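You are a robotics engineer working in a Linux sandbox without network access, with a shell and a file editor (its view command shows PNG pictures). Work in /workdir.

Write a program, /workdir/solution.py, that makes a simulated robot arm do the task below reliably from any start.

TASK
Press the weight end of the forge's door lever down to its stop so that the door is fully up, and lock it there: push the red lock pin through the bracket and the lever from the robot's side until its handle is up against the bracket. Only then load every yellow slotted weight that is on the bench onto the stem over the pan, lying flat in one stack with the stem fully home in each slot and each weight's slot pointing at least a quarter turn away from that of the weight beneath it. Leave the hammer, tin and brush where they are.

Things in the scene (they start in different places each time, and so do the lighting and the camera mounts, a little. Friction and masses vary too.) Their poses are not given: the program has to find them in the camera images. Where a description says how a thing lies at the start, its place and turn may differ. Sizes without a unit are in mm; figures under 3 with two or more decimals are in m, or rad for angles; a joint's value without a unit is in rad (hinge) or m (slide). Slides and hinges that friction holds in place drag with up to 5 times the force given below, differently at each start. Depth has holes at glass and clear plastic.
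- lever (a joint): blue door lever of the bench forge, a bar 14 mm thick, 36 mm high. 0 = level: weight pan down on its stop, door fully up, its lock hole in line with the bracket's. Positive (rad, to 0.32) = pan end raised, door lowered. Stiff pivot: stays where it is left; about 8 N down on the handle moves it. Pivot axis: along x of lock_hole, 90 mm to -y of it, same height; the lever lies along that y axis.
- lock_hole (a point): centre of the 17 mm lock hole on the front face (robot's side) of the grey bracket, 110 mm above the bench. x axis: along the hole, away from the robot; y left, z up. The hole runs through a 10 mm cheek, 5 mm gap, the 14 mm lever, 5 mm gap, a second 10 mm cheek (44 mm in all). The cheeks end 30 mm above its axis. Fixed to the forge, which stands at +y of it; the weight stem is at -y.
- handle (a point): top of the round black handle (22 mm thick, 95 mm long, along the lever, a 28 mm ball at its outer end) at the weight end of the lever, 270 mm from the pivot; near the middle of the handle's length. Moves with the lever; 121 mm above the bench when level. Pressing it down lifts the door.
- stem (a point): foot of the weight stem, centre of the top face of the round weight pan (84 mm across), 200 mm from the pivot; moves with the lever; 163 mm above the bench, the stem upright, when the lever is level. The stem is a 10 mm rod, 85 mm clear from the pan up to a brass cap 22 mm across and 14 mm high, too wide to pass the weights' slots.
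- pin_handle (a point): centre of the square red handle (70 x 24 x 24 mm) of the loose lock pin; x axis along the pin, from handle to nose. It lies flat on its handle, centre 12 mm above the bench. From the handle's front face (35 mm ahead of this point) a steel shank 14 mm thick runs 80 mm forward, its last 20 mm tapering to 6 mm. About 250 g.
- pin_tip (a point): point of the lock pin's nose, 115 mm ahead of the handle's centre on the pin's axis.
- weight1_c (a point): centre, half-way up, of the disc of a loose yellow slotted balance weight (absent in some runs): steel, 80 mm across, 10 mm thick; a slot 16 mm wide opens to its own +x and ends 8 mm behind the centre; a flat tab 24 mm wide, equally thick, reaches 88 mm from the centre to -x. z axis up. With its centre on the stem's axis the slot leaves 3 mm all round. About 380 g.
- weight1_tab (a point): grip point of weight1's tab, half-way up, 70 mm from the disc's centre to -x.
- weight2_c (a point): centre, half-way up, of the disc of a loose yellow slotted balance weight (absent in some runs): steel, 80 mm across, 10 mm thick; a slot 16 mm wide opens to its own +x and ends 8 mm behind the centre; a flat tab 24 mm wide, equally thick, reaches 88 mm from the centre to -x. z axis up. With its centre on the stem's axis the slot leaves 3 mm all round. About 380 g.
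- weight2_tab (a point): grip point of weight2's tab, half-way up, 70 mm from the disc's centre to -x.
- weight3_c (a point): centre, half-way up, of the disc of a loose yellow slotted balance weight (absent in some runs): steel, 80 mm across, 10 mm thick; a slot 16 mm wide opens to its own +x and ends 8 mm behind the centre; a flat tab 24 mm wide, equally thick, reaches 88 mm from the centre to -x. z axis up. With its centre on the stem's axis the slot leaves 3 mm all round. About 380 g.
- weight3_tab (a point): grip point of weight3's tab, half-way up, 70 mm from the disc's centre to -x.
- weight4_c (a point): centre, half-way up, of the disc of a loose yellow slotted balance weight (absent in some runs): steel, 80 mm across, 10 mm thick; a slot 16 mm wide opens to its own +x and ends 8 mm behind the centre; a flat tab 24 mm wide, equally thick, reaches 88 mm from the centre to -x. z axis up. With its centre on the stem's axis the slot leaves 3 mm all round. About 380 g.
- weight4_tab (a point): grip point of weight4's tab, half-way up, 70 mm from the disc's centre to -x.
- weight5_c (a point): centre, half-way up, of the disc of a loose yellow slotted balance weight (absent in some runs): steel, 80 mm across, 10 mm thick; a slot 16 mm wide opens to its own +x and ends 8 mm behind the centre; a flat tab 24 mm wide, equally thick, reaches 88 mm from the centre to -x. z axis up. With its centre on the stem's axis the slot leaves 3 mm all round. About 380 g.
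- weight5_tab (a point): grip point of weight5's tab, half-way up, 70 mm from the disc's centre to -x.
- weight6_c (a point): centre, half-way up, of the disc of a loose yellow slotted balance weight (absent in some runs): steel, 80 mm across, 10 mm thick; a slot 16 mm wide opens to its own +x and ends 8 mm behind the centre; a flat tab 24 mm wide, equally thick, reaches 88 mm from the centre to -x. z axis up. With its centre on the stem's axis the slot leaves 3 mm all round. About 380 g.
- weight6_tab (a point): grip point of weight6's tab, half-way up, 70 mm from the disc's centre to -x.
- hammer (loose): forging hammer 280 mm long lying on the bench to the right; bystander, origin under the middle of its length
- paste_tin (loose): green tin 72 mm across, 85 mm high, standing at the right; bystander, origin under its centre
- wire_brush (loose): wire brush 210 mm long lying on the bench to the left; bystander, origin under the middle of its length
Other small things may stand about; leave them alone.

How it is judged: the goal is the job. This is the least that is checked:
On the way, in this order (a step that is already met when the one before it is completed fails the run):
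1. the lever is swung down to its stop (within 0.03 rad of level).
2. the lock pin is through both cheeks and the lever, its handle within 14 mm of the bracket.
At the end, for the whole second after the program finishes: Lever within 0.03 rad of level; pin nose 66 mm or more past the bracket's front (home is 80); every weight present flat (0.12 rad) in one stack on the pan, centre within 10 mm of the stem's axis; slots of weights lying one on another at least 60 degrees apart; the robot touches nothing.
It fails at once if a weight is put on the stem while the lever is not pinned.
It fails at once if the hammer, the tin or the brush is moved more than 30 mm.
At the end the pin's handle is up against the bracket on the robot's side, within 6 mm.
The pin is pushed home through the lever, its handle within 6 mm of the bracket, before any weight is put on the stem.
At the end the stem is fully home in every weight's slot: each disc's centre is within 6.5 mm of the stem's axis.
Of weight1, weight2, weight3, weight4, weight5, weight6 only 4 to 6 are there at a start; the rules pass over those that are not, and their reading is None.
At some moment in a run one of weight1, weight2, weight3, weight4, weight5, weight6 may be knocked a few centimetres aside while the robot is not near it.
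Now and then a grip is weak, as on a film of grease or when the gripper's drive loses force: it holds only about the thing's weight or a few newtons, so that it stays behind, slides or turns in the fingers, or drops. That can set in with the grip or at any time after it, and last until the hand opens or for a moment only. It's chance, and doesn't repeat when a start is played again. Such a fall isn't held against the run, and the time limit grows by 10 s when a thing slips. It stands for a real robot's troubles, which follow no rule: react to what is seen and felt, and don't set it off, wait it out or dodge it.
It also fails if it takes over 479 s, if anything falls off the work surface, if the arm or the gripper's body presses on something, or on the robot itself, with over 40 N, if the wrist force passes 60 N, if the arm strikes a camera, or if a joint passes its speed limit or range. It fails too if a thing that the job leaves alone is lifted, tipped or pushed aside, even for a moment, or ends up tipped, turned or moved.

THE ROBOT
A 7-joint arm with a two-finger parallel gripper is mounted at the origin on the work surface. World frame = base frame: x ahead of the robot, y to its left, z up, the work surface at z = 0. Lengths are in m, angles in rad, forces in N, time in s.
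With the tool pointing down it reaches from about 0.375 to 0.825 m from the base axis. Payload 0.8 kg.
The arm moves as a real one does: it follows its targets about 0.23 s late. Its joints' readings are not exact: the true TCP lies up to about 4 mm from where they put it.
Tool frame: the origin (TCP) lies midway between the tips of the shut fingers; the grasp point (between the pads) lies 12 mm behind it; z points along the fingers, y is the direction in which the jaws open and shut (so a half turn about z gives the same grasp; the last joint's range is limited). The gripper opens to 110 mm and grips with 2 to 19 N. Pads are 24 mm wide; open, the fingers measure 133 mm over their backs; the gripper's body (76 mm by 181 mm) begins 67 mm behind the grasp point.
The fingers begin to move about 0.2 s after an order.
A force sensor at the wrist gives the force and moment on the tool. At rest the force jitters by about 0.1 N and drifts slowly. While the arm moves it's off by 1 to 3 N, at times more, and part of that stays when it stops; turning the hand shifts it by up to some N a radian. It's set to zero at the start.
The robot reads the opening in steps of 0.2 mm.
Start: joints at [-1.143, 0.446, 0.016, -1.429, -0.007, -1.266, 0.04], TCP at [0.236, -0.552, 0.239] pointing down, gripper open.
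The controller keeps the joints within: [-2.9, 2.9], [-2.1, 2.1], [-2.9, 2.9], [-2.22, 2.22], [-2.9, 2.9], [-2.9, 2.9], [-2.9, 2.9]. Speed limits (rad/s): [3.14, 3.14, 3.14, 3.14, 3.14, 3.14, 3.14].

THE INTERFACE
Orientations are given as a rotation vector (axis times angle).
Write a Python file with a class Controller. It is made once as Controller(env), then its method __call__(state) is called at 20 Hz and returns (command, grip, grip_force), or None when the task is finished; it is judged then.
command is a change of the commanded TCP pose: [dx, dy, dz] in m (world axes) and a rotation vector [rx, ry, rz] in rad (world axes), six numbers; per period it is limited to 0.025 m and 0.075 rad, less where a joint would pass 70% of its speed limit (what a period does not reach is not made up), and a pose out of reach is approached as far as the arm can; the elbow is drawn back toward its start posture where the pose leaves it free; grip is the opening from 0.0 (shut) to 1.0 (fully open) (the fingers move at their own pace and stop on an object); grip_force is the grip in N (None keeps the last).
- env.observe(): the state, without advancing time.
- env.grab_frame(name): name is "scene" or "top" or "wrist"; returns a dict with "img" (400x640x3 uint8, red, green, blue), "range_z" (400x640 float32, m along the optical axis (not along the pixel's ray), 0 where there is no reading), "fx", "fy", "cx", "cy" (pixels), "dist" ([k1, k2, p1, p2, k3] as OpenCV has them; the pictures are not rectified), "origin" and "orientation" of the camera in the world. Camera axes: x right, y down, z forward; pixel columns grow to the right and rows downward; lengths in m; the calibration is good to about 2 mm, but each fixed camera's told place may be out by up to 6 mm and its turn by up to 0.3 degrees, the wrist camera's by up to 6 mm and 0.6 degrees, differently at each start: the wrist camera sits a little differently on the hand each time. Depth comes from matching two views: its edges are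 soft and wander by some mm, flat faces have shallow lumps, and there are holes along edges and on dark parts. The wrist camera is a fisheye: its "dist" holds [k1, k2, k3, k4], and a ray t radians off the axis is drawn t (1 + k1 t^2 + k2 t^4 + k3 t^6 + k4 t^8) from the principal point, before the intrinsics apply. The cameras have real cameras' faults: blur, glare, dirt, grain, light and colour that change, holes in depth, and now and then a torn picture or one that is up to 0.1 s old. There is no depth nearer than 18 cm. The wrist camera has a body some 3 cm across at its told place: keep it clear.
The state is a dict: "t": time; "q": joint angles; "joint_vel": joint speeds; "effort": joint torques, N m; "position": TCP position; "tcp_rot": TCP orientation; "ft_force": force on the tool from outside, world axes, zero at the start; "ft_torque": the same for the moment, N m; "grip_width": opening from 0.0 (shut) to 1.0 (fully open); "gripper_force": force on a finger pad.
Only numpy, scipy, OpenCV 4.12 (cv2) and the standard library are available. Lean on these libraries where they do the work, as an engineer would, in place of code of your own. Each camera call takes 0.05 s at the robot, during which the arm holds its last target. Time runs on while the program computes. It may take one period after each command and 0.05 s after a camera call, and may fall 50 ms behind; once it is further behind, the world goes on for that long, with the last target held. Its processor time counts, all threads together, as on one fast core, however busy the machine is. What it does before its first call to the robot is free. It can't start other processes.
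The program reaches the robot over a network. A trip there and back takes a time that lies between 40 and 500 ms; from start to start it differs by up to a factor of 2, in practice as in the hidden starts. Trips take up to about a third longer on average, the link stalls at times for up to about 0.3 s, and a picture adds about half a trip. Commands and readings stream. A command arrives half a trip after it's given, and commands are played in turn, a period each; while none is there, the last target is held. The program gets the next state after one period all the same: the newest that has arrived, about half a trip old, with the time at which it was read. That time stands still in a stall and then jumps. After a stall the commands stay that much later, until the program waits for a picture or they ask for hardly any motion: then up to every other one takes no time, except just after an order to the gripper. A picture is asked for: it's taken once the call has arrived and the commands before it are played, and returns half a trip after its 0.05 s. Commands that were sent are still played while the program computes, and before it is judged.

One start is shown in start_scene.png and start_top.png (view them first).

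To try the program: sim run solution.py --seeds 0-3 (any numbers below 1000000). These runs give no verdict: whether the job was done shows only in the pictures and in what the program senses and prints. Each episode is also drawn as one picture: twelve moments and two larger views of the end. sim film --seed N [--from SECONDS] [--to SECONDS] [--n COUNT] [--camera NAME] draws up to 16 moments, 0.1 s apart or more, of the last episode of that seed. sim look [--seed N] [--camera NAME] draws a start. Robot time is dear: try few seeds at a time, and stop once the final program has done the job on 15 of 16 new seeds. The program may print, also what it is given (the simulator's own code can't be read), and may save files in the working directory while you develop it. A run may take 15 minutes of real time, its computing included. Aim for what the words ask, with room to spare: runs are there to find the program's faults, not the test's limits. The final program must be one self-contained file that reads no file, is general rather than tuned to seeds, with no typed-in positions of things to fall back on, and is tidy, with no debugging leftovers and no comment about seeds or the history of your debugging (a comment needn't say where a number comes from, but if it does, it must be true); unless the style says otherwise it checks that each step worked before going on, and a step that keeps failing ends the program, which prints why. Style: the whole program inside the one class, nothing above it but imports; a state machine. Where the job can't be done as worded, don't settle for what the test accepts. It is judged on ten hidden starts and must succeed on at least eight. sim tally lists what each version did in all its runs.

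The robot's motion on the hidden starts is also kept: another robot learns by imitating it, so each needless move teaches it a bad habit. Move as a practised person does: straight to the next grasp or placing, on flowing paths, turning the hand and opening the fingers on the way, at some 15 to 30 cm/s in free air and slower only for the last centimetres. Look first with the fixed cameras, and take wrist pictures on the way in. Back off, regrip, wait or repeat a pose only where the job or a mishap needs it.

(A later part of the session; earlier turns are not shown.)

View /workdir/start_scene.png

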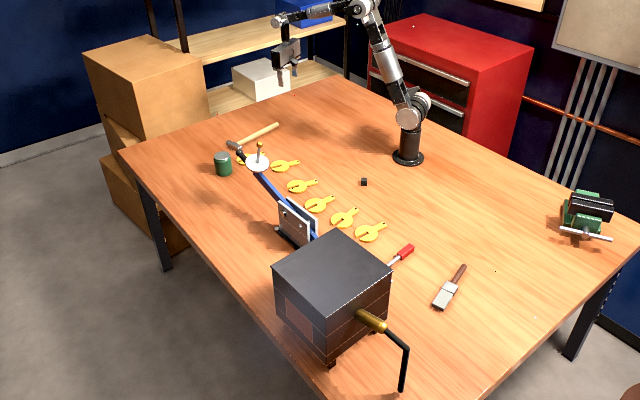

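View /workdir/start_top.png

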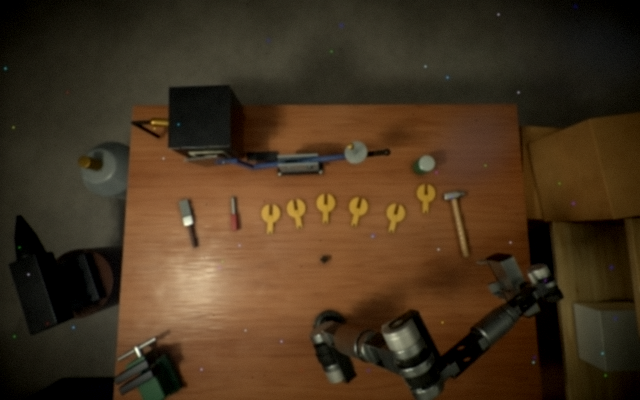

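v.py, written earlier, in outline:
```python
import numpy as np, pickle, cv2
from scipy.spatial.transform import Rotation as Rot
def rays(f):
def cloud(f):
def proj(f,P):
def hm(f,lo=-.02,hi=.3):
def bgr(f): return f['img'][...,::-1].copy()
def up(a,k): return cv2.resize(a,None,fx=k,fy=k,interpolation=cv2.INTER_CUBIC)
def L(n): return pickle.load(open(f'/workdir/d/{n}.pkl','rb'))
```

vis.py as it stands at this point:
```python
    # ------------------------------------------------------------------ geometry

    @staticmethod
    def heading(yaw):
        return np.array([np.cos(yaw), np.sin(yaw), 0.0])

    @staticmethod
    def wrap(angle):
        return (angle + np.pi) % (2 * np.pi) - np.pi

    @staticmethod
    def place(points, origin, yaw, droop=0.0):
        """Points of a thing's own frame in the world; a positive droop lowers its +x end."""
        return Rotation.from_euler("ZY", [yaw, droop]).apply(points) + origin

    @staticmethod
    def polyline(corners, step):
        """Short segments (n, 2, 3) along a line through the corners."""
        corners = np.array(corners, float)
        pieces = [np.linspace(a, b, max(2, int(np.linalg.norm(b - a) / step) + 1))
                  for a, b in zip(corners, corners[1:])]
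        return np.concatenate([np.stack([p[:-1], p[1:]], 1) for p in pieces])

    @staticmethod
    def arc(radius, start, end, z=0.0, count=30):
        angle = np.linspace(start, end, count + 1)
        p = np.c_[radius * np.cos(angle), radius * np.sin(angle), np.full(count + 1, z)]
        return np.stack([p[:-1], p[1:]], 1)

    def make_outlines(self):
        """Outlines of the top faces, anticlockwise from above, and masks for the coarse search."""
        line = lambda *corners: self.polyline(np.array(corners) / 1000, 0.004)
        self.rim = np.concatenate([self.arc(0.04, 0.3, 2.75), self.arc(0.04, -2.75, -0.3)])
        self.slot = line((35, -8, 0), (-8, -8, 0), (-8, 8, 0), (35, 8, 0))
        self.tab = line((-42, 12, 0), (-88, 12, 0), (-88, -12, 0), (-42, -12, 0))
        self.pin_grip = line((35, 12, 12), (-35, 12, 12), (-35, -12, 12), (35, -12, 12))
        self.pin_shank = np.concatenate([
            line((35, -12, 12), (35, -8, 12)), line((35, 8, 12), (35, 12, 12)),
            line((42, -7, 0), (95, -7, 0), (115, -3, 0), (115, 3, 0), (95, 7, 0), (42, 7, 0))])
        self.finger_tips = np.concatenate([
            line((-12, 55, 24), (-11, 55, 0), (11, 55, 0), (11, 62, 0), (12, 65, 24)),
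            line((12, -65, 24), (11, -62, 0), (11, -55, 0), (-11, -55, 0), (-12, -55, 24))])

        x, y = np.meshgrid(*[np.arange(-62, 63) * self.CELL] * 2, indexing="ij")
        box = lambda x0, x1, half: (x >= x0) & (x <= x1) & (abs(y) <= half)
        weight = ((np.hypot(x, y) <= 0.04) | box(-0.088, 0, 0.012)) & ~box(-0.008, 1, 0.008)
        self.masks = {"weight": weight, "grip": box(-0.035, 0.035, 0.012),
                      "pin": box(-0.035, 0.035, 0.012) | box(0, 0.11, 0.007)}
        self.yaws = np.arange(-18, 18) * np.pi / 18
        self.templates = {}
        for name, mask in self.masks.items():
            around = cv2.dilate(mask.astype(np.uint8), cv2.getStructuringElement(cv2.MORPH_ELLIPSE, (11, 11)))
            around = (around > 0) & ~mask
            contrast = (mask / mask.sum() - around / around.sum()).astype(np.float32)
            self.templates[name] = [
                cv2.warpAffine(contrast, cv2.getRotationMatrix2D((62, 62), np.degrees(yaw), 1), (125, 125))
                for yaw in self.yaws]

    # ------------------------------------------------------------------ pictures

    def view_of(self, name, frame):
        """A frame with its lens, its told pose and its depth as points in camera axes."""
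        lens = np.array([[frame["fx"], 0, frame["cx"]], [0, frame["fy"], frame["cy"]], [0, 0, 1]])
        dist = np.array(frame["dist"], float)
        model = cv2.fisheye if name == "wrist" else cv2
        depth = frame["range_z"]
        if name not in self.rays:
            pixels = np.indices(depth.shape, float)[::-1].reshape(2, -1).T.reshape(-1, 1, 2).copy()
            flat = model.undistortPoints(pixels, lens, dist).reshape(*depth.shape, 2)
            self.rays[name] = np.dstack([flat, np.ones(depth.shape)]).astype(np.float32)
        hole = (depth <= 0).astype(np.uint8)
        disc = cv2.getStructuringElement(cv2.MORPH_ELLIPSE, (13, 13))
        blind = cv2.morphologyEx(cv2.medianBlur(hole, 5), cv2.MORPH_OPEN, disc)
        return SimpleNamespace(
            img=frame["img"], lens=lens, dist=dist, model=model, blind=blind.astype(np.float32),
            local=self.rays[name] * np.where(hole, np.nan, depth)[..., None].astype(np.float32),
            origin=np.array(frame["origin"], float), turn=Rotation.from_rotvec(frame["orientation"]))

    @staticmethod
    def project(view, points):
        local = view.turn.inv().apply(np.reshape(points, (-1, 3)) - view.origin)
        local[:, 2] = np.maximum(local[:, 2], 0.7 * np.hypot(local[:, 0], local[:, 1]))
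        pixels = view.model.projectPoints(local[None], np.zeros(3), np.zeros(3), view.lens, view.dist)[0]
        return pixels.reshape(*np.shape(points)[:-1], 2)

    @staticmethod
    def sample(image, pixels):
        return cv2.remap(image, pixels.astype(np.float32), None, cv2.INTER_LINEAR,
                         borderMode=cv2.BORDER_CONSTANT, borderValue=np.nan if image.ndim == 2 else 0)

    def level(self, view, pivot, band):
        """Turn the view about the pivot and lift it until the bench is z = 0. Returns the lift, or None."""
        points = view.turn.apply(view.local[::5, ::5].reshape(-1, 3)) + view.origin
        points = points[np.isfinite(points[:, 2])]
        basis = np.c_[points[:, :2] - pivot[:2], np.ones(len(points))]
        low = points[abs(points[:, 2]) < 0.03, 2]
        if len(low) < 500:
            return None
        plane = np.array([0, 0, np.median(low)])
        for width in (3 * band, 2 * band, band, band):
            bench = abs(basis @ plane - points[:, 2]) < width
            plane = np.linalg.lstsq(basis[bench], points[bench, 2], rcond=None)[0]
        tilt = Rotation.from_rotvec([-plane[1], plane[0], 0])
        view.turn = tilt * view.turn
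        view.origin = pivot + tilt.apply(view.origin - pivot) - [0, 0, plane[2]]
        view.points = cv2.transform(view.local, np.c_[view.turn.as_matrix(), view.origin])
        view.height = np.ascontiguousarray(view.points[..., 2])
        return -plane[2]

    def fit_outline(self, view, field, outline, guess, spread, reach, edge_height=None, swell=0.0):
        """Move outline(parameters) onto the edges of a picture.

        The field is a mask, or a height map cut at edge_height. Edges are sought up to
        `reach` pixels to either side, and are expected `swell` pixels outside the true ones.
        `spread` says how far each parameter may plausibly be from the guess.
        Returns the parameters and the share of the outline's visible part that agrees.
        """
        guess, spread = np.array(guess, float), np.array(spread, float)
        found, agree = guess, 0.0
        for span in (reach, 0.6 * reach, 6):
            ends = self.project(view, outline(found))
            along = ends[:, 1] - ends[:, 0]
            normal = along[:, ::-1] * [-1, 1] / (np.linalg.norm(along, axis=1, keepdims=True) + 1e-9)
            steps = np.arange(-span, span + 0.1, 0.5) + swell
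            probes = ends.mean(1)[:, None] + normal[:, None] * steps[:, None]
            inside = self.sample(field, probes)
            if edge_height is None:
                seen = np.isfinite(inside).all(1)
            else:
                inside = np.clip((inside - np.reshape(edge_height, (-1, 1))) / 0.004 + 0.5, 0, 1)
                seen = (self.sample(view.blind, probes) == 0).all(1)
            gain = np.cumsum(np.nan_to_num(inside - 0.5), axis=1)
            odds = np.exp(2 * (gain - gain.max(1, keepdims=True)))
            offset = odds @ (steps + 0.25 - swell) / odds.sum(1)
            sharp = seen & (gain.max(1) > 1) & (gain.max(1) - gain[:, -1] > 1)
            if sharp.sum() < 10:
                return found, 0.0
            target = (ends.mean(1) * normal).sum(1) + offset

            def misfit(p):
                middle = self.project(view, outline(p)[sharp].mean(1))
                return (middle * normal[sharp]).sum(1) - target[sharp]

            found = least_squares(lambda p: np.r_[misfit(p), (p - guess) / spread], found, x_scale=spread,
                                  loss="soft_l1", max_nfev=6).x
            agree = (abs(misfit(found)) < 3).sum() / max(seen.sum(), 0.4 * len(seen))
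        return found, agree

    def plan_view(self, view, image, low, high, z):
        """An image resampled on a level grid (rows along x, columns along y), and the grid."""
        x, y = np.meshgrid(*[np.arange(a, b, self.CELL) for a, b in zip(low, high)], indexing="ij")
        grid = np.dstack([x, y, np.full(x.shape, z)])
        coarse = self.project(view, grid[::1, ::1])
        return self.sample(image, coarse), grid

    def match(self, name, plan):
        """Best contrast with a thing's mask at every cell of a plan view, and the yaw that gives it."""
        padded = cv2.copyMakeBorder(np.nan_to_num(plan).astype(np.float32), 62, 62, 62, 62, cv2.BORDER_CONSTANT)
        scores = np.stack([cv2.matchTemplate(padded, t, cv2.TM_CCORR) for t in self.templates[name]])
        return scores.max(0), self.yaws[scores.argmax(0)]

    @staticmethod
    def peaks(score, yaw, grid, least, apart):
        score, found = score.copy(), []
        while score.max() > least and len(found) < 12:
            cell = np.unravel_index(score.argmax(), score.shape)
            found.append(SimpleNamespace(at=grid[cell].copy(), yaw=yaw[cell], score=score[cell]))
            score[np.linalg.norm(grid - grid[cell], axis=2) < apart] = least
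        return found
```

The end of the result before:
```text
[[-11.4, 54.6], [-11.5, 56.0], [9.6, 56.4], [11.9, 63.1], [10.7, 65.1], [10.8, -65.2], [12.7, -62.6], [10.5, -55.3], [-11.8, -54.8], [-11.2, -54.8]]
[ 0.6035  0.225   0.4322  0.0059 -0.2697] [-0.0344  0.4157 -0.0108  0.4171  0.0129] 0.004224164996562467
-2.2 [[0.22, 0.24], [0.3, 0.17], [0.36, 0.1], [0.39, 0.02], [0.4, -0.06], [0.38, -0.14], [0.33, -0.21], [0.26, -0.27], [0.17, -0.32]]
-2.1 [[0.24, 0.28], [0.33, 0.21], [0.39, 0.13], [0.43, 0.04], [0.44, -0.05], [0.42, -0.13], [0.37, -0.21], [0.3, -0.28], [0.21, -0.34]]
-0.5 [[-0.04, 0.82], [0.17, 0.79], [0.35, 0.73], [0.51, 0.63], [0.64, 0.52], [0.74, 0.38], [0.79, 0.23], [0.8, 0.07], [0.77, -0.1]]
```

```bash
cd /workdir; python3 - <<'E'
s=open('vis.py').read()
a=s.index('        self.finger_tips =');b=s.index('        x, y = np.meshgrid(*[np.arange(-62')
s=s[:a]+'''        self.finger_tips = np.concatenate([
            line((-11.4, 54.6, 24), (-11.5, 56, 0), (9.6, 56.4, 0), (11.9, 63.1, 0), (10.7, 65.1, 24)),
            line((10.8, -65.2, 24), (12.7, -62.6, 0), (10.5, -55.3, 0), (-11.8, -54.8, 0), (-11.2, -54.8, 24))])
        self.cheeks = np.concatenate([
            line((22, -35, 30), (22, -15, 30)), line((22, 15, 30), (22, 125, 30)),
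            line((-22, 125, 30), (-22, 15, 30)), line((-22, -15, 30), (-22, -35, 30))] + [
            self.polyline(np.array([(x - side * 3, y, 30), (x + side * 3, y, 30)]) / 1000, 0.001)
            for x in (-17, 17) for y, side in ((-35, 1), (125, -1))])
        self.bar = np.concatenate([line((7, -140, 18), (7, -45, 18)), line((-7, -45, 18), (-7, -140, 18))])
        self.handle = np.concatenate([line((11, -300, 0), (11, -260, 0)), line((-11, -260, 0), (-11, -300, 0))])
        self.pan = np.concatenate([self.arc(0.042, -1.1, 1.1), self.arc(0.042, 2.04, 4.24),
                                   self.arc(0.042, 1.1, 2.04, count=12), self.arc(0.042, 4.24, 5.18, count=12)])

'''+s[b:]
s=s.replace('''        return Rotation.from_euler("ZY", [yaw, droop]).apply(points) + origin''','''        return np.asarray(points) @ Rotation.from_euler("ZY", [yaw, droop]).as_matrix().T + origin

    def on_lever(self, points, forge):
        """Points given from the pivot, for a forge (pivot x, pivot y, yaw, lever angle), in the world."""
        turn = Rotation.from_euler("ZX", [forge[2], -forge[3]]).as_matrix()
        return np.asarray(points) @ turn.T + [forge[0], forge[1], self.HOLE_Z]''')
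s=s.replace('''        coarse = self.project(view, grid[::1, ::1])
        return self.sample(image, coarse), grid''','''        return self.sample(image, self.project(view, grid)), grid''')
open('vis.py','w').write(s)
E
cat > top.py <<'E'
    """Lowers the forge's door lever, pins it, and stacks the slotted weights on its stem.

    A state machine: each state is a generator that yields one hand pose per period and
    returns the name of the next state. A pose is (x, y, z, yaw, pitch) with z taken from
    the bench as the wrist camera sees it. In the hand's frame x points to the camera's
    side and z up; at zero pitch the fingers point straight down.
    """

    PERIOD = 0.05
    CELL = 0.002                            # cell of the plan views
    OPENING = 0.110
    AJAR = 0.046                            # opening with which things are approached and let go
    GRIP_FORCE = 19.0
    REACH = (0.388, 0.80)
    FAST, SLOW, CREEP = 0.28, 0.06, 0.02    # m/s
    ACCELERATION = 0.7
    LEVER_ARM = 0.22                        # m of path that one radian of turning counts as
    SAG = 0.0004                            # the arm settles this much below its target
    LOAD_SAG = 0.0008                       # and this much more with a thing in the hand

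    CAMERA_AT = np.array([0.0711, -0.0114, 0.1513])     # nominal wrist camera mount, hand's frame
    CAMERA_TURN = Rotation.from_rotvec([np.pi, 0, 0]) * Rotation.from_rotvec([-0.2124, -0.2104, 1.5611])
    FLIP = Rotation.from_rotvec([np.pi, 0, 0])          # between the hand's frame and the tool frame
    SWELL = 2.5                             # pixels by which a thing too near for depth looks wider

    HOLE_Z, PAN_Z, CAP_Z, THICK = 0.110, 0.163, 0.262, 0.010
    HOLE = np.array([-0.022, 0.090, 0.0])   # from the pivot
    STEM = np.array([0.0, -0.200, 0.053])
    PRESS = np.array([0.0, -0.282, 0.011])
    PIN_GRIP = np.array([0.012, 0.0, -0.009])           # TCP from the centre of the pin's handle
    TAB_GRIP = np.array([-0.063, 0.0, -0.0085])         # TCP from the centre of a weight's top face
    SLOT_YAW = np.radians(52)               # slots point this far to the left and right in turn
    HOME = 0.0015                           # a disc's centre goes this far past the stem's axis
    TRIES = 5

    def __init__(self, env):
        self.env = env
        self.rays = {}
        self.make_outlines()
        self.state = env.observe()
        self.pose = self.measured_pose(0.0) + [0, 0, 0.001, 0, 0]
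        self.hand = self.turn_of(self.pose)
        self.lift = 0.0                     # true height of the TCP less the height that is read
        self.mount = np.zeros(4)            # the fingers' shift and turn as the wrist camera sees them
        self.opening, self.grip_force = self.OPENING, self.GRIP_FORCE
        self.forge = self.stem = self.pin = self.clutter = None
        self.weights, self.stack, self.total = [], [], 0
        self.target = self.held = None
        self.pinned = False
        self.setbacks = {}
        self.routine = self.survey()

    def __call__(self, state):
        self.state = state
        while True:
            try:
                pose = next(self.routine)
                break
            except StopIteration as end:
                if end.value is None:
                    return None
                self.routine = getattr(self, end.value)()
        hand = self.turn_of(pose)
        command = np.r_[pose[:3] - self.pose[:3], (hand * self.hand.inv()).as_rotvec()]
        self.pose, self.hand = np.array(pose), hand
        return command, self.opening / self.OPENING, self.grip_force

    def setback(self, why, then):
        """Go on to the state that mends a failed step, or stop if it keeps failing."""
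        key = (why, len(self.stack))
        self.setbacks[key] = self.setbacks.get(key, 0) + 1
        if self.setbacks[key] > self.TRIES:
            print(f"Giving up: {why}, {self.setbacks[key]} times.")
            return "give_up"
        print(f"{self.state['t']:.1f} s: {why}")
        return then

E
cat > find.py <<'E'

    # ------------------------------------------------------------------ finding things from above

    def top_view(self):
        view = self.view_of("top", self.env.grab_frame("top"))
        return view if self.level(view, view.origin, 0.008) is not None else None

    def off_the_arm(self, points):
        """Which points lie clear of the arm, seen from above."""
        hand = self.pose[:2]
        share = np.clip(points[..., :2] @ hand / (hand @ hand), 0, 1)
        return np.linalg.norm(points[..., :2] - share[..., None] * hand, axis=-1) > 0.16

    def find_forge(self, view):
        """The forge's rough pose from the pan, a lone raised disc, and the lever that leads to it."""
        raised = ((view.height > 0.145) & self.off_the_arm(view.points)).astype(np.float32)
        radius = 0.042 * view.lens[0, 0] / (view.origin[2] - 0.2)
        ring = np.hypot(*np.mgrid[-24:25, -24:25]) / radius
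        inner, outer = ring < 0.95, (ring > 1.2) & (ring < 1.8)
        score = cv2.filter2D(raised, -1, inner / inner.sum() - outer / outer.sum())
        span = np.linalg.norm(view.points[..., :2], axis=2)
        score[cv2.blur(((span > self.REACH[0]) & (span < self.REACH[1])).astype(np.float32), (9, 9)) < 0.5] = 0
        row, column = np.unravel_index(score.argmax(), score.shape)
        if score.max() < 0.5:
            return None
        points = view.points[raised > 0]
        pan = np.nanmedian(view.points[row - 8:row + 9, column - 8:column + 9].reshape(-1, 3), axis=0)
        for _ in range(3):
            disc = points[(np.linalg.norm(points[:, :2] - pan[:2], axis=1) < 0.05) & (abs(points[:, 2] - pan[2]) < 0.02)]
            pan = np.r_[np.percentile(disc[:, :2], [3, 97], axis=0).mean(0), np.median(disc[:, 2])]
        angle = self.lever_angle(0.2, pan[2])

        bar = view.points[(view.height > 0.1) & (view.height < 0.2)][:, :2] - pan[:2]
        bar = bar[(np.linalg.norm(bar, axis=1) > 0.05) & (np.linalg.norm(bar, axis=1) < 0.3)]
        yaws = np.arange(-np.pi / 2, np.pi / 2, 0.02)
        counts = [(abs(bar @ self.heading(yaw)[:2]) < 0.022).sum() for yaw in yaws]
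        yaw = yaws[np.argmax(counts)]
        for _ in range(3):
            across, along = self.place(np.c_[bar, bar[:, 0] * 0], 0, -yaw).T[:2]
            near = abs(across) < 0.03
            yaw -= across[near] @ along[near] / (along[near] @ along[near])
        return np.r_[pan[:2] - self.on_lever(self.STEM, [0, 0, yaw, angle])[:2], yaw, angle]

    def lever_angle(self, distance, pan_z):
        return np.arcsin((pan_z - self.HOLE_Z) / np.hypot(distance, self.STEM[2])) - np.arctan2(self.STEM[2], distance)

    def find_loose(self, view):
        """Rough poses of the weights and of the pin, from their colour against the bench and their height."""
        low, high = (0.2, -0.7), (0.85, 0.7)
        colour, grid = self.plan_view(view, view.img, low, high, self.THICK)
        height = np.nan_to_num(self.plan_view(view, view.height, low, high, self.THICK)[0])
        tint = np.log(cv2.GaussianBlur(colour, (0, 0), 1) + 8.0) - np.log(cv2.medianBlur(colour, 71) + 8.0)
        red, green, blue = np.moveaxis(tint, 2, 0)
        low_lying = cv2.dilate((abs(height) > 0.045).astype(np.uint8), np.ones((5, 5))) == 0
        open_bench = cv2.blur(low_lying.astype(np.float32), (31, 31)) > 0.7
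        height = height * low_lying

        yellow = np.clip(green - red, -0.05, 0.25) * low_lying * (green - blue > -0.15)
        score, yaw = self.match("weight", yellow / 0.2 + height / 0.02)
        weights = self.peaks(score * open_bench, yaw, grid, 0.4, 0.07)

        redness = np.clip(red + 0.5 * blue - 1.5 * green, -0.1, 0.4) * low_lying
        shape, yaw = self.match("pin", height / 0.02)
        score = np.minimum(self.match("grip", redness / 0.2)[0], 2 * shape) + shape
        pins = self.peaks(score * open_bench, yaw, grid, 0.7, 0.15)
        return weights, pins[:1]

    # ------------------------------------------------------------------ measuring with the wrist camera

    def wrist_view(self):
        """A wrist picture, levelled on the bench; None if the bench can't be made out."""
        view = self.view_of("wrist", self.env.grab_frame("wrist"))
        hand = view.turn * self.CAMERA_TURN.inv()
        tcp = view.origin - hand.apply(self.CAMERA_AT)
        if self.opening == self.OPENING and self.state["grip_width"] > 0.99:
            view.turn, view.origin = self.CAMERA_TURN, self.CAMERA_AT
            mount, agree = self.fit_outline(view, view.blind, lambda p: self.place(self.finger_tips, p[:3], p[3]),
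                                            np.zeros(4), [0.004, 0.004, 0.004, 0.006], 22)
            if agree < 0.7:
                return None
            self.mount = mount
        twist = Rotation.from_rotvec([0, 0, -self.mount[3]])
        view.in_hand = twist * self.CAMERA_TURN, twist.apply(self.CAMERA_AT - self.mount[:3])
        view.turn, view.origin = hand * view.in_hand[0], tcp + hand.apply(view.in_hand[1])
        view.lift = self.level(view, tcp, 0.002)
        return view if view.lift is not None else None

    @staticmethod
    def walls_shown(view, edges, drop):
        """Edges of a top face, lowered where the camera sees the wall beneath them."""
        along = edges[:, 1] - edges[:, 0]
        facing = ((view.origin - edges[:, 0])[:, :2] * along[:, 1::-1] * [1, -1]).sum(1) > 0
        return edges - np.outer(facing * drop, [0, 0, 1])[:, None]

    def measure_forge(self, view, with_pan=True):
        """The forge's pose fitted to its edges, or None."""
        forge, agree = self.forge.copy(), 0.0
        points = view.points[::2, ::2].reshape(-1, 3)

        def edges(p):
            lever = np.r_[p, forge[3]]
            parts = [(self.on_lever(self.cheeks, np.r_[p, 0]), 0.02), (self.on_lever(self.bar, lever), 0.036),
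                     (self.on_lever(self.handle, lever), 0.0), (self.on_lever(self.pan + self.STEM, lever), 0.006)]
            return np.concatenate([self.walls_shown(view, e, drop) for e, drop in parts[:3 + with_pan]])

        for reach in (24, 8):
            if with_pan:
                turn = Rotation.from_euler("ZX", [forge[2], -forge[3]]).as_matrix()
                local = (points - self.on_lever(self.STEM, forge)) @ turn
                radius = np.hypot(local[:, 0], local[:, 1])
                top = local[(radius < 0.035) & (abs(local[:, 2]) < 0.02), 2]
                if len(top) < 30:
                    return None
                forge[3] += np.median(top) / 0.2
            depths = np.r_[[0.02] * len(self.cheeks), [0.06] * len(self.bar), [0.05] * len(self.handle),
                           ([0.08] * 60 + [0.02] * 24) * with_pan]
            forge[:3], agree = self.fit_outline(view, view.height, edges, forge[:3], [0.01, 0.01, 0.01], reach,
                                                edges(forge[:3])[:, 0, 2] - depths)
        return forge if agree > 0.6 else None

    def measure_weight(self, view, guess):
        """A weight's pose (centre of its top face, yaw, droop of the slot's end) near a guess, or None."""
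        outline = np.concatenate([self.rim, self.slot, self.tab])
        points = view.points[::2, ::2].reshape(-1, 3)
        points = points[np.linalg.norm(points[:, :2] - guess.at[:2], axis=1) < 0.1]
        at, yaw, plane = guess.at.copy(), guess.yaw, np.array([0, 0, guess.at[2]])
        for reach in (12, 7):
            x, y, z = self.place(points - [at[0], at[1], 0], 0, -yaw).T
            face = ((np.hypot(x, y) < 0.035) & ((x < -0.013) | (abs(y) > 0.013))) | ((abs(x + 0.05) < 0.033) & (abs(y) < 0.007))
            face &= abs(z - at[2]) < 0.03
            if face.sum() < 40:
                return None
            basis = np.c_[x, y, np.ones(len(x))][face]
            plane = least_squares(lambda p: (basis @ p - z[face]) * 1000, [0, 0, np.median(z[face])], loss="cauchy").x
            shape = outline + (outline[..., :2] @ plane[:2] + plane[2])[..., None] * [0, 0, 1]
            edges = lambda p: self.walls_shown(view, self.place(shape, [p[0], p[1], 0], p[2]), 0.005)
            found, agree = self.fit_outline(view, view.height, edges, [at[0], at[1], yaw], [0.01, 0.01, 0.2], reach,
                                            shape[:, 0, 2] - 0.005)
            at, yaw = np.r_[found[:2], plane[2]], found[2]
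        if agree < 0.6:
            return None
        return SimpleNamespace(kind="weight", at=at, yaw=yaw, droop=-np.arctan(plane[0]), roll=np.arctan(plane[1]))

    def measure_pin(self, view, guess, shank=True):
        """The pin's pose (centre of its handle, yaw, droop of the nose) near a guess, or None."""
        outline = np.concatenate([self.pin_grip, self.pin_shank]) if shank else self.pin_grip
        points = view.points[::2, ::2].reshape(-1, 3)
        points = points[np.linalg.norm(points[:, :2] - guess.at[:2], axis=1) < 0.05]
        at, yaw = guess.at.copy(), guess.yaw
        for reach in (14, 7):
            x, y, z = self.place(points - [at[0], at[1], 0], 0, -yaw).T
            face = (abs(x) < 0.029) & (abs(y) < 0.007)
            if face.sum() < 20:
                return None
            slope, top = least_squares(lambda p: (p[0] * x[face] + p[1] - z[face]) * 1000,
                                       [0, np.median(z[face])], loss="cauchy").x
            droop, centre = -np.arctan(slope), top - 0.012
            drop = 0.012 * (outline[:, 0, 2] > 0)
            edges = lambda p: self.walls_shown(view, self.place(outline, [p[0], p[1], centre], p[2], droop), drop)
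            found, agree = self.fit_outline(view, view.height, edges, [at[0], at[1], yaw], [0.01, 0.01, 0.2], reach,
                                            centre + slope * outline[:, 0, 0] - 0.003 * (drop == 0))
            at, yaw = np.r_[found[:2], centre], found[2]
        return SimpleNamespace(kind="pin", at=at, yaw=yaw, droop=droop, roll=0.0) if agree > 0.65 else None

    def spot(self, view, kind, centre, radius):
        """All things of a kind that a wrist picture shows on the bench around a point."""
        z, measure = (self.THICK, self.measure_weight) if kind == "weight" else (0.018, self.measure_pin)
        height, grid = self.plan_view(view, view.height, centre[:2] - radius, centre[:2] + radius, z)
        known = np.isfinite(height) & (height < 0.06)
        height = np.where(known, height, 0).astype(np.float32)
        filled = cv2.blur(height, (7, 7)) / np.maximum(cv2.blur(known.astype(np.float32), (7, 7)), 0.1)
        plan = np.clip(np.where(known, height, filled) / z, 0, 2.5)
        found = []
        for guess in self.peaks(*self.match(kind, plan), grid, 0.45, 0.03):
            thing = measure(view, guess)
            if thing and all(np.linalg.norm(thing.at - other.at) > 0.009 for other in found):
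                found.append(thing)
        return found

    def measure_held(self, view):
        """How the held thing sits in the hand, from its silhouette: (place, droop), or None."""
        seen = SimpleNamespace(**vars(view))
        seen.turn, seen.origin = view.in_hand
        if self.held.kind == "weight":
            outline, spread = self.rim[self.rim[:, 0, 0] < 0.018], [0.005, 0.001, 0.001, 0.1]
        else:
            outline, spread = self.pin_shank, [0.005, 0.001, 0.001, 0.1]
        pads = np.array([0, 0, 0.005])

        def edges(p):
            shape = self.place(outline + self.held.at - pads, pads + p[:3], 0, self.held.droop + p[3])
            return self.walls_shown(seen, shape, self.THICK * (self.held.kind == "weight"))

        p, agree = self.fit_outline(seen, view.blind, edges, np.zeros(4), spread, 30, swell=self.SWELL)
        if agree < 0.7:
            return None
        return self.place(self.held.at - pads, pads + p[:3] * [1, 0, 1], 0, p[3]), self.held.droop + p[3]
E
cat > t6.py <<'E'
from v import *
import time
exec(''.join(open(f).read() for f in ('head.py','top.py','vis.py','find.py'))+'''
    def measured_pose(s,l): return np.array([.236,-.552,.24,0,0])
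    def turn_of(s,p): return None
    def survey(s): pass
''')
class Env:
    def observe(s): return {'grip_width':1.}
    def grab_frame(s,n): return s.f
e=Env(); c=Controller(e)
for i in range(6):
  for k in ('top','top2'):
    e.f=L(f'start{i}')[k]; t=time.time(); v=c.top_view(); fo=c.find_forge(v); t1=time.time(); W,Pn=c.find_loose(v)
    print(i,fo,round(t1-t,2),round(time.time()-t1,2),[(w.at[:2].round(2).tolist(),round(float(w.yaw),1),round(float(w.score),2)) for w in W],'PIN',[(w.at[:2].round(3).tolist(),round(float(w.yaw),1),round(float(w.score),2)) for w in Pn])
e.f=L('start3')['top']; c.forge=c.find_forge(c.top_view())
for f in L('ex1')['fr'][1:14]:
    e.f=f; c.state=f['st']; t=time.time(); v=c.wrist_view(); t1=time.time(); fo=c.measure_forge(v); print(f['tag'],c.mount*1e3,v.lift*1e3,fo,None if fo is None else c.on_lever(c.STEM,fo),round(t1-t,2),round(time.time()-t1,2))
    if f['tag'] in('pin','w','bracket2'):
        t=time.time(); print(c.spot(v,'pin',np.array([.43,.45]),.1),c.spot(v,'weight',np.array([.55,.26]),.11),time.time()-t)
E
python3 t6.py
```

```text
0 [0.6254 0.0366 0.0184 0.137 ] 0.06 0.52 [([0.5, 0.26], -0.2, 1.3), ([0.48, 0.1], -0.3, 1.07), ([0.5, -0.02], 0.0, 1.05), ([0.54, -0.15], -0.3, 0.91), ([0.53, -0.37], 0.0, 0.87), ([0.34, -0.56], 0.5, 0.81), ([0.53, -0.53], 0.2, 0.68), ([0.41, -0.54], -3.1, 0.67), ([0.29, -0.61], -2.6, 0.62), ([0.43, 0.25], 3.0, 0.6), ([0.43, -0.03], -2.6, 0.46), ([0.44, 0.45], 0.3, 0.43)] PIN [([0.422, 0.428], 0.0, 1.52)]
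0 [0.625  0.0362 0.0241 0.1364] 0.03 0.44 [([0.5, 0.26], -0.2, 1.27), ([0.48, 0.1], -0.3, 1.15), ([0.5, -0.02], -0.2, 1.08), ([0.54, -0.15], -0.3, 0.92), ([0.34, -0.56], 0.5, 0.77), ([0.53, -0.37], 0.0, 0.75), ([0.43, -0.57], 0.0, 0.65), ([0.29, -0.61], -2.6, 0.64), ([0.52, -0.52], 0.3, 0.62), ([0.43, 0.25], 3.0, 0.54), ([0.44, 0.53], -3.1, 0.47), ([0.42, 0.14], 2.8, 0.45)] PIN [([0.422, 0.428], 0.0, 1.48)]
1 [ 0.6108  0.0926 -0.0696  0.2372] 0.03 0.44 [([0.57, -0.37], 0.3, 0.93), ([0.52, 0.0], 0.0, 0.87), ([0.53, -0.26], 0.2, 0.85), ([0.51, 0.19], -0.3, 0.84), ([0.46, -0.16], 0.0, 0.81), ([0.45, -0.53], 0.2, 0.59), ([0.55, -0.57], -0.2, 0.56), ([0.36, -0.51], 2.6, 0.55), ([0.5, 0.35], -3.1, 0.5), ([0.29, -0.5], 2.6, 0.48), ([0.56, 0.34], 0.0, 0.44), ([0.71, -0.27], 0.9, 0.41)] PIN [([0.506, 0.336], 0.3, 1.99)]
1 [ 0.6119  0.0913 -0.0716  0.2368] 0.03 0.44 [([0.52, 0.0], 0.0, 0.93), ([0.58, -0.37], 0.3, 0.92), ([0.53, -0.26], 0.2, 0.89), ([0.47, -0.16], 0.0, 0.85), ([0.51, 0.19], -0.3, 0.84), ([0.51, -0.58], -2.3, 0.55), ([0.36, -0.51], 0.2, 0.54), ([0.45, -0.53], 0.0, 0.52), ([0.56, 0.34], 0.0, 0.44)] PIN [([0.508, 0.336], 0.3, 1.84)]
2 [0.6207 0.1703 0.0999 0.1832] 0.03 0.46 [([0.56, -0.43], -0.2, 1.08), ([0.56, -0.15], -0.2, 1.02), ([0.43, -0.24], 0.3, 0.98), ([0.52, 0.08], -0.3, 0.86), ([0.38, -0.56], -0.5, 0.86), ([0.46, -0.58], -0.5, 0.83), ([0.47, 0.24], 0.0, 0.81), ([0.29, -0.55], -3.0, 0.81), ([0.53, -0.57], -0.2, 0.72), ([0.54, 0.38], 0.0, 0.63), ([0.49, -0.4], 2.3, 0.51), ([0.36, -0.24], 2.8, 0.49)] PIN [([0.46, 0.376], 0.3, 1.75)]
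2 [0.6208 0.1678 0.1005 0.1836] 0.03 0.44 [([0.43, -0.24], 0.3, 1.06), ([0.56, -0.43], -0.2, 1.03), ([0.56, -0.15], -0.2, 1.0), ([0.34, -0.52], 0.2, 0.88), ([0.47, 0.24], 0.0, 0.85), ([0.46, -0.58], -0.5, 0.83), ([0.28, -0.55], -3.0, 0.79), ([0.52, 0.08], -0.3, 0.78), ([0.53, -0.57], -0.2, 0.75), ([0.39, -0.57], -3.0, 0.67), ([0.53, 0.38], 0.0, 0.58), ([0.49, -0.44], -2.6, 0.51)] PIN [([0.458, 0.376], 0.3, 1.71)]
3 [ 0.6644  0.0688 -0.0866  0.2718] 0.03 0.42 [([0.48, -0.38], 0.2, 1.0), ([0.53, -0.2], 0.2, 0.95), ([0.51, 0.01], 0.0, 0.86), ([0.56, 0.26], 0.2, 0.74), ([0.42, -0.56], -0.2, 0.7), ([0.35, -0.57], -2.8, 0.69), ([0.48, -0.52], 0.3, 0.68), ([0.55, -0.53], 0.2, 0.65), ([0.46, -0.2], 2.6, 0.5), ([0.41, -0.37], 2.6, 0.46), ([0.47, 0.57], -3.1, 0.45), ([0.28, -0.54], 3.0, 0.45)] PIN [([0.44, 0.45], 0.0, 0.99)]
3 [ 0.6637  0.0665 -0.0941  0.2807] 0.03 0.43 [([0.52, -0.2], 0.2, 1.05), ([0.48, -0.38], 0.2, 0.92), ([0.51, 0.01], 0.0, 0.84), ([0.56, 0.26], 0.2, 0.76), ([0.35, -0.57], -2.8, 0.73), ([0.45, -0.56], -0.2, 0.7), ([0.53, -0.55], -2.1, 0.59), ([0.46, -0.23], -2.4, 0.47), ([0.41, -0.37], -3.0, 0.47), ([0.29, -0.54], 3.0, 0.46), ([0.49, 0.26], -3.0, 0.44), ([0.47, 0.56], -2.8, 0.44)] PIN [([0.44, 0.45], 0.0, 1.03)]
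4 [ 0.6431  0.086  -0.0417  0.1387] 0.03 0.45 [([0.46, 0.18], 0.2, 0.86), ([0.45, -0.35], 0.2, 0.83), ([0.51, -0.02], -0.5, 0.82), ([0.35, -0.59], -0.5, 0.78), ([0.45, -0.61], -3.0, 0.75), ([0.56, -0.61], -0.2, 0.67), ([0.51, 0.28], -0.2, 0.65), ([0.29, -0.55], 2.8, 0.49), ([0.45, 0.37], -3.1, 0.47), ([0.52, 0.38], 0.0, 0.46), ([0.72, 0.31], -1.0, 0.45)] PIN [([0.446, 0.386], -0.3, 1.72)]
4 [ 0.6428  0.0863 -0.0416  0.1423] 0.03 0.44 [([0.46, 0.18], 0.2, 0.88), ([0.51, -0.02], -0.5, 0.84), ([0.32, -0.59], -3.0, 0.83), ([0.45, -0.35], 0.2, 0.82), ([0.54, -0.59], 1.7, 0.69), ([0.45, -0.61], -3.0, 0.67), ([0.51, 0.28], -0.2, 0.65), ([0.38, -0.56], 0.2, 0.65), ([0.44, 0.37], -3.1, 0.53), ([0.72, 0.32], 0.9, 0.52), ([0.57, -0.65], -0.7, 0.42), ([0.51, 0.35], -0.5, 0.41)] PIN [([0.446, 0.384], -0.3, 1.73)]
5 [ 0.6781  0.1134 -0.0839  0.2334] 0.03 0.45 [([0.55, -0.43], -0.2, 1.02), ([0.52, -0.18], 0.2, 1.0), ([0.52, -0.31], -0.2, 0.98), ([0.48, 0.11], 0.0, 0.96), ([0.56, -0.0], 0.2, 0.95), ([0.52, 0.23], -0.2, 0.93), ([0.53, -0.53], 2.1, 0.65), ([0.37, -0.58], -0.2, 0.56), ([0.43, -0.54], 2.8, 0.47), ([0.5, -0.04], -3.0, 0.46), ([0.42, 0.39], 3.0, 0.45), ([0.48, -0.44], 3.0, 0.45)] PIN [([0.424, 0.368], 0.2, 1.75)]
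5 [ 0.6769  0.112  -0.0846  0.2436] 0.03 0.43 [([0.52, -0.18], 0.2, 1.0), ([0.48, 0.11], 0.0, 1.0), ([0.55, -0.43], -0.2, 0.98), ([0.52, -0.32], -0.2, 0.98), ([0.56, -0.0], 0.2, 0.98), ([0.52, 0.23], -0.2, 0.98), ([0.53, -0.53], 2.1, 0.64), ([0.43, -0.54], 3.0, 0.53), ([0.31, -0.59], -2.8, 0.48), ([0.48, 0.53], -1.0, 0.44), ([0.49, -0.03], -2.4, 0.43), ([0.46, 0.27], 3.0, 0.43)] PIN [([0.426, 0.368], 0.2, 1.6)]
handle0 [-4.0785 -2.1411  0.6733  1.8075] -0.9291252379913749 [ 0.6638  0.0677 -0.1001  0.2767] [ 0.646  -0.1093  0.2156] 0.03 0.03
handle [-4.1661 -2.4374  0.5935 -3.0018] -0.9933063945950311 [ 0.6616  0.0681 -0.0914  0.2767] [ 0.6454 -0.1091  0.2156] 0.01 0.03
handle2 [-4.1661 -2.4374  0.5935 -3.0018] -1.4568283711061647 None None 0.0 0.0
level [-4.2224 -2.3408  0.684   0.6233] -1.019348949104465 [ 0.6629  0.0678 -0.0954  0.246 ] [ 0.6456 -0.1124  0.2101] 0.01 0.03
stem45 [-4.2164 -2.2003  0.2811  3.3297] -1.2841754016967453 [ 0.6643  0.0682 -0.1014  0.2455] [ 0.646  -0.1119  0.21  ] 0.01 0.03
stem0 [-4.0028 -2.1793  0.9312  3.6328] -0.6256332877806589 [ 0.6639  0.0683 -0.1011  0.2453] [ 0.6457 -0.1119  0.21  ] 0.01 0.03
stem54 [-4.0564 -2.2046  0.2769  2.0223] -1.2758887165874317 [ 0.663   0.0688 -0.0963  0.2447] [ 0.6456 -0.1115  0.2099] 0.01 0.03
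both [-4.3211 -2.3326  0.2716  0.4981] -1.3361422004487902 [ 0.6634  0.0697 -0.0978  0.2436] [ 0.6457 -0.1107  0.2097] 0.01 0.03
bracket [-4.2013 -2.445   0.7555 -1.4607] -1.1604227253475494 None None 0.01 0.0
bracket2 [-4.1647 -2.4085  0.5375 -1.5693] -1.4250584782209512 None None 0.01 0.0
[] [namespace(kind='weight', at=array([0.5589, 0.2599, 0.0102]), yaw=np.float64(0.27498363603140585), droop=np.float64(0.0003039743788426469), roll=np.float64(-0.003937153990352807))] 0.10922551155090332
pin [-4.1932 -2.377   0.5376  0.0332] -1.727394362589897 None None 0.01 0.0
[namespace(kind='pin', at=array([0.4356, 0.4485, 0.0122]), yaw=np.float64(0.095683539093266), droop=np.float64(0.0013134022851949874), roll=0.0)] [namespace(kind='weight', at=array([0.5575, 0.2592, 0.0101]), yaw=np.float64(0.25920526788393483), droop=np.float64(0.0025212580312313727), roll=np.float64(-0.0018264317969738629))] 0.18911075592041016
w [-4.1932 -2.377   0.5376  0.0332] -1.5835127417986261 None None 0.0 0.0
[namespace(kind='pin', at=array([0.4366, 0.4488, 0.0122]), yaw=np.float64(0.09296084127909447), droop=np.float64(0.0040791451037780705), roll=0.0)] [namespace(kind='weight', at=array([0.5587, 0.2595, 0.0101]), yaw=np.float64(0.26527248804080344), droop=np.float64(0.0017111881702469374), roll=np.float64(-0.00027876646111227153))] 0.2174842357635498
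w2 [-4.1932 -2.377   0.5376  0.0332] -1.6755514049038738 None None 0.0 0.0
```

```bash
cd /workdir; python3 - <<'E'
s=open('find.py').read()
a=s.index('    def find_loose');b=s.index('    # ------------------------------------------------------------------ measuring')
s=s[:a]+'''    def bench_plan(self, view):
        """Plan view of what lies low on the bench: colour against the bench's own, height, grid."""
        low, high = (0.2, -0.7), (0.85, 0.7)
        colour, grid = self.plan_view(view, view.img, low, high, self.THICK)
        height = np.nan_to_num(self.sample(view.height, self.project(view, grid)))
        tint = np.log(cv2.GaussianBlur(colour, (0, 0), 1) + 8.0) - np.log(cv2.medianBlur(colour, 71) + 8.0)
        low_lying = cv2.dilate((abs(height) > 0.045).astype(np.uint8), np.ones((3, 3))) == 0
        return (tint * low_lying[..., None]).astype(np.float32), height * low_lying, grid

    def find_weights(self, tint, height, grid):
        """Rough poses of the weights: raised discs that are yellow all round."""
        red, green, blue = np.moveaxis(tint, 2, 0)
        yellow = np.clip(green - red, -0.05, 0.25) * (green - blue > -0.15)
        disc = lambda cells: cv2.getStructuringElement(cv2.MORPH_ELLIPSE, (cells, cells))
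        solid = cv2.erode(cv2.morphologyEx(cv2.blur(yellow, (3, 3)), cv2.MORPH_CLOSE, disc(13)), disc(29))
        rise = cv2.blur(height, (27, 27)) - cv2.blur(height, (91, 91))
        plan, weights = yellow / 0.2 + height / 0.02, []
        for blob in self.peaks(solid * (rise > 0.002) * (rise < 0.016), solid, grid, 0.025, 0.07):
            row, column = np.rint((blob.at - grid[0, 0])[:2] / self.CELL).astype(int)
            patch = np.s_[max(row - 60, 0):row + 61, max(column - 60, 0):column + 61]
            score, yaw = self.match("weight", plan[patch])
            near = np.linalg.norm(grid[patch] - blob.at, axis=2) < 0.02
            weights += self.peaks(score * near, yaw, grid[patch], 0.4, 0.07)
        return weights

    def find_pin(self, tint, height, grid):
        """Rough pose of the pin: a red block with a thinner shank, or None."""
        red, green, blue = np.moveaxis(tint, 2, 0)
        redness = np.clip(red + 0.5 * blue - 1.5 * green, -0.1, 0.4)
        shape, yaw = self.match("pin", height / 0.02)
        colour = self.match("grip", redness / 0.2)[0]
        pins = self.peaks(np.minimum(colour, 2 * shape) + np.minimum(shape, 4 * colour), yaw, grid, 0.6, 0.15)
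        return pins[0] if pins else None

'''+s[b:]
open('find.py','w').write(s)
E
cat > t7.py <<'E'
from v import *
import time,sys,glob
exec(''.join(open(f).read() for f in ('head.py','top.py','vis.py','find.py'))+'''
    def measured_pose(s,l): return np.array([.236,-.552,.24,0,0])
    def turn_of(s,p): return None
    def survey(s): pass
''')
class Env:
    def observe(s): return {'grip_width':1.}
    def grab_frame(s,n): return s.f
e=Env(); c=Controller(e)
pk=c.peaks
def peaks(sc,y,g,least,ap):
    if least==.025: print('   blobs',[round(float(b.score),3) for b in pk(sc,y,g,0.,ap)][:8])
    if least==.6: print('   pins',[round(float(b.score),3) for b in pk(sc,y,g,0.,ap)][:3])
    return pk(sc,y,g,least,ap)
c.peaks=peaks
for i in range(6):
  for k in ('top','top2'):
    e.f=L(f'start{i}')[k]; t=time.time(); v=c.top_view(); B=c.bench_plan(v); t1=time.time(); W=c.find_weights(*B); t2=time.time(); Pn=c.find_pin(*B)
    print(i,round(t1-t,2),round(t2-t1,2),round(time.time()-t2,2),[(w.at[:2].round(2).tolist(),round(float(w.yaw),1),round(float(w.score),2)) for w in W],'PIN',Pn.at)
E
python3 t7.py
```

```text
   blobs [0.186, 0.134, 0.134, 0.114, 0.102, 0.006, 0.006, 0.003]
   pins [1.522, 0.865, 0.841]
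0 0.19 0.32 0.22 [([0.5, 0.26], -0.2, 1.3), ([0.5, -0.02], 0.0, 1.05), ([0.48, 0.1], -0.3, 1.07), ([0.53, -0.37], 0.0, 0.87), ([0.54, -0.15], -0.3, 0.91)] PIN [0.422 0.428 0.01 ]
   blobs [0.18, 0.137, 0.133, 0.113, 0.099, 0.009, 0.007, 0.005]
   pins [1.484, 0.94, 0.713]
0 0.13 0.32 0.23 [([0.5, 0.26], -0.2, 1.27), ([0.5, -0.02], -0.2, 1.08), ([0.48, 0.1], -0.3, 1.15), ([0.53, -0.37], 0.0, 0.75), ([0.54, -0.15], -0.3, 0.92)] PIN [0.422 0.428 0.01 ]
   blobs [0.113, 0.106, 0.098, 0.088, 0.068, 0.022, 0.009, 0.007]
   pins [1.99, 0.836, 0.585]
1 0.13 0.33 0.23 [([0.53, -0.26], 0.2, 0.85), ([0.46, -0.16], 0.0, 0.81), ([0.52, 0.0], 0.0, 0.87), ([0.51, 0.19], -0.3, 0.84), ([0.57, -0.37], 0.3, 0.93)] PIN [0.506 0.336 0.01 ]
   blobs [0.127, 0.113, 0.111, 0.103, 0.103, 0.017, 0.013, 0.012]
   pins [1.844, 0.926, 0.839]
1 0.14 0.32 0.24 [([0.53, -0.26], 0.2, 0.89), ([0.52, 0.0], 0.0, 0.93), ([0.47, -0.16], 0.0, 0.85), ([0.51, 0.19], -0.3, 0.84), ([0.58, -0.37], 0.3, 0.92)] PIN [0.508 0.336 0.01 ]
   blobs [0.213, 0.205, 0.192, 0.158, 0.125, 0.019, 0.013, 0.009]
   pins [1.75, 0.698, 0.602]
2 0.12 0.32 0.22 [([0.56, -0.43], -0.2, 1.08), ([0.43, -0.24], 0.3, 0.98), ([0.56, -0.15], -0.2, 1.02), ([0.47, 0.24], 0.0, 0.81), ([0.52, 0.08], -0.3, 0.86)] PIN [0.46  0.376 0.01 ]
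   blobs [0.213, 0.203, 0.19, 0.155, 0.125, 0.023, 0.015, 0.015]
   pins [1.715, 0.599, 0.572]
2 0.12 0.33 0.21 [([0.56, -0.43], -0.2, 1.03), ([0.43, -0.24], 0.3, 1.06), ([0.56, -0.15], -0.2, 1.0), ([0.47, 0.24], 0.0, 0.85), ([0.52, 0.08], -0.3, 0.78)] PIN [0.458 0.376 0.01 ]
   blobs [0.205, 0.2, 0.131, 0.09, 0.026, 0.015, 0.008, 0.007]
   pins [0.99, 0.675, 0.468]
3 0.12 0.33 0.22 [([0.53, -0.2], 0.2, 0.95), ([0.48, -0.38], 0.2, 1.0), ([0.51, 0.01], 0.0, 0.86), ([0.56, 0.26], 0.2, 0.74)] PIN [0.44 0.45 0.01]
   blobs [0.206, 0.2, 0.133, 0.088, 0.028, 0.014, 0.008, 0.005]
   pins [1.027, 0.534, 0.441]
3 0.12 0.32 0.21 [([0.52, -0.2], 0.2, 1.05), ([0.48, -0.38], 0.2, 0.92), ([0.51, 0.01], 0.0, 0.84), ([0.56, 0.26], 0.2, 0.76)] PIN [0.44 0.45 0.01]
   blobs [0.161, 0.159, 0.141, 0.08, 0.022, 0.018, 0.014, 0.01]
   pins [1.717, 0.574, 0.498]
4 0.12 0.27 0.21 [([0.51, -0.02], -0.5, 0.82), ([0.45, -0.35], 0.2, 0.83), ([0.46, 0.18], 0.2, 0.86), ([0.51, 0.28], -0.2, 0.65)] PIN [0.446 0.386 0.01 ]
   blobs [0.158, 0.158, 0.144, 0.079, 0.023, 0.02, 0.016, 0.013]
   pins [1.734, 0.569, 0.543]
4 0.13 0.28 0.23 [([0.51, -0.02], -0.5, 0.84), ([0.45, -0.35], 0.2, 0.82), ([0.46, 0.18], 0.2, 0.88), ([0.51, 0.28], -0.2, 0.65)] PIN [0.446 0.384 0.01 ]
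   blobs [0.157, 0.155, 0.151, 0.145, 0.131, 0.13, 0.013, 0.006]
   pins [1.753, 0.853, 0.781]
5 0.13 0.38 0.23 [([0.55, -0.43], -0.2, 1.02), ([0.52, -0.18], 0.2, 1.0), ([0.52, -0.31], -0.2, 0.98), ([0.48, 0.11], 0.0, 0.96), ([0.52, 0.23], -0.2, 0.93), ([0.56, -0.0], 0.2, 0.95)] PIN [0.424 0.368 0.01 ]
   blobs [0.152, 0.149, 0.146, 0.146, 0.136, 0.123, 0.015, 0.007]
   pins [1.603, 0.806, 0.704]
5 0.13 0.37 0.22 [([0.55, -0.43], -0.2, 0.98), ([0.52, -0.32], -0.2, 0.98), ([0.52, -0.18], 0.2, 1.0), ([0.48, 0.11], 0.0, 1.0), ([0.56, -0.0], 0.2, 0.98), ([0.52, 0.23], -0.2, 0.98)] PIN [0.426 0.368 0.01 ]
```

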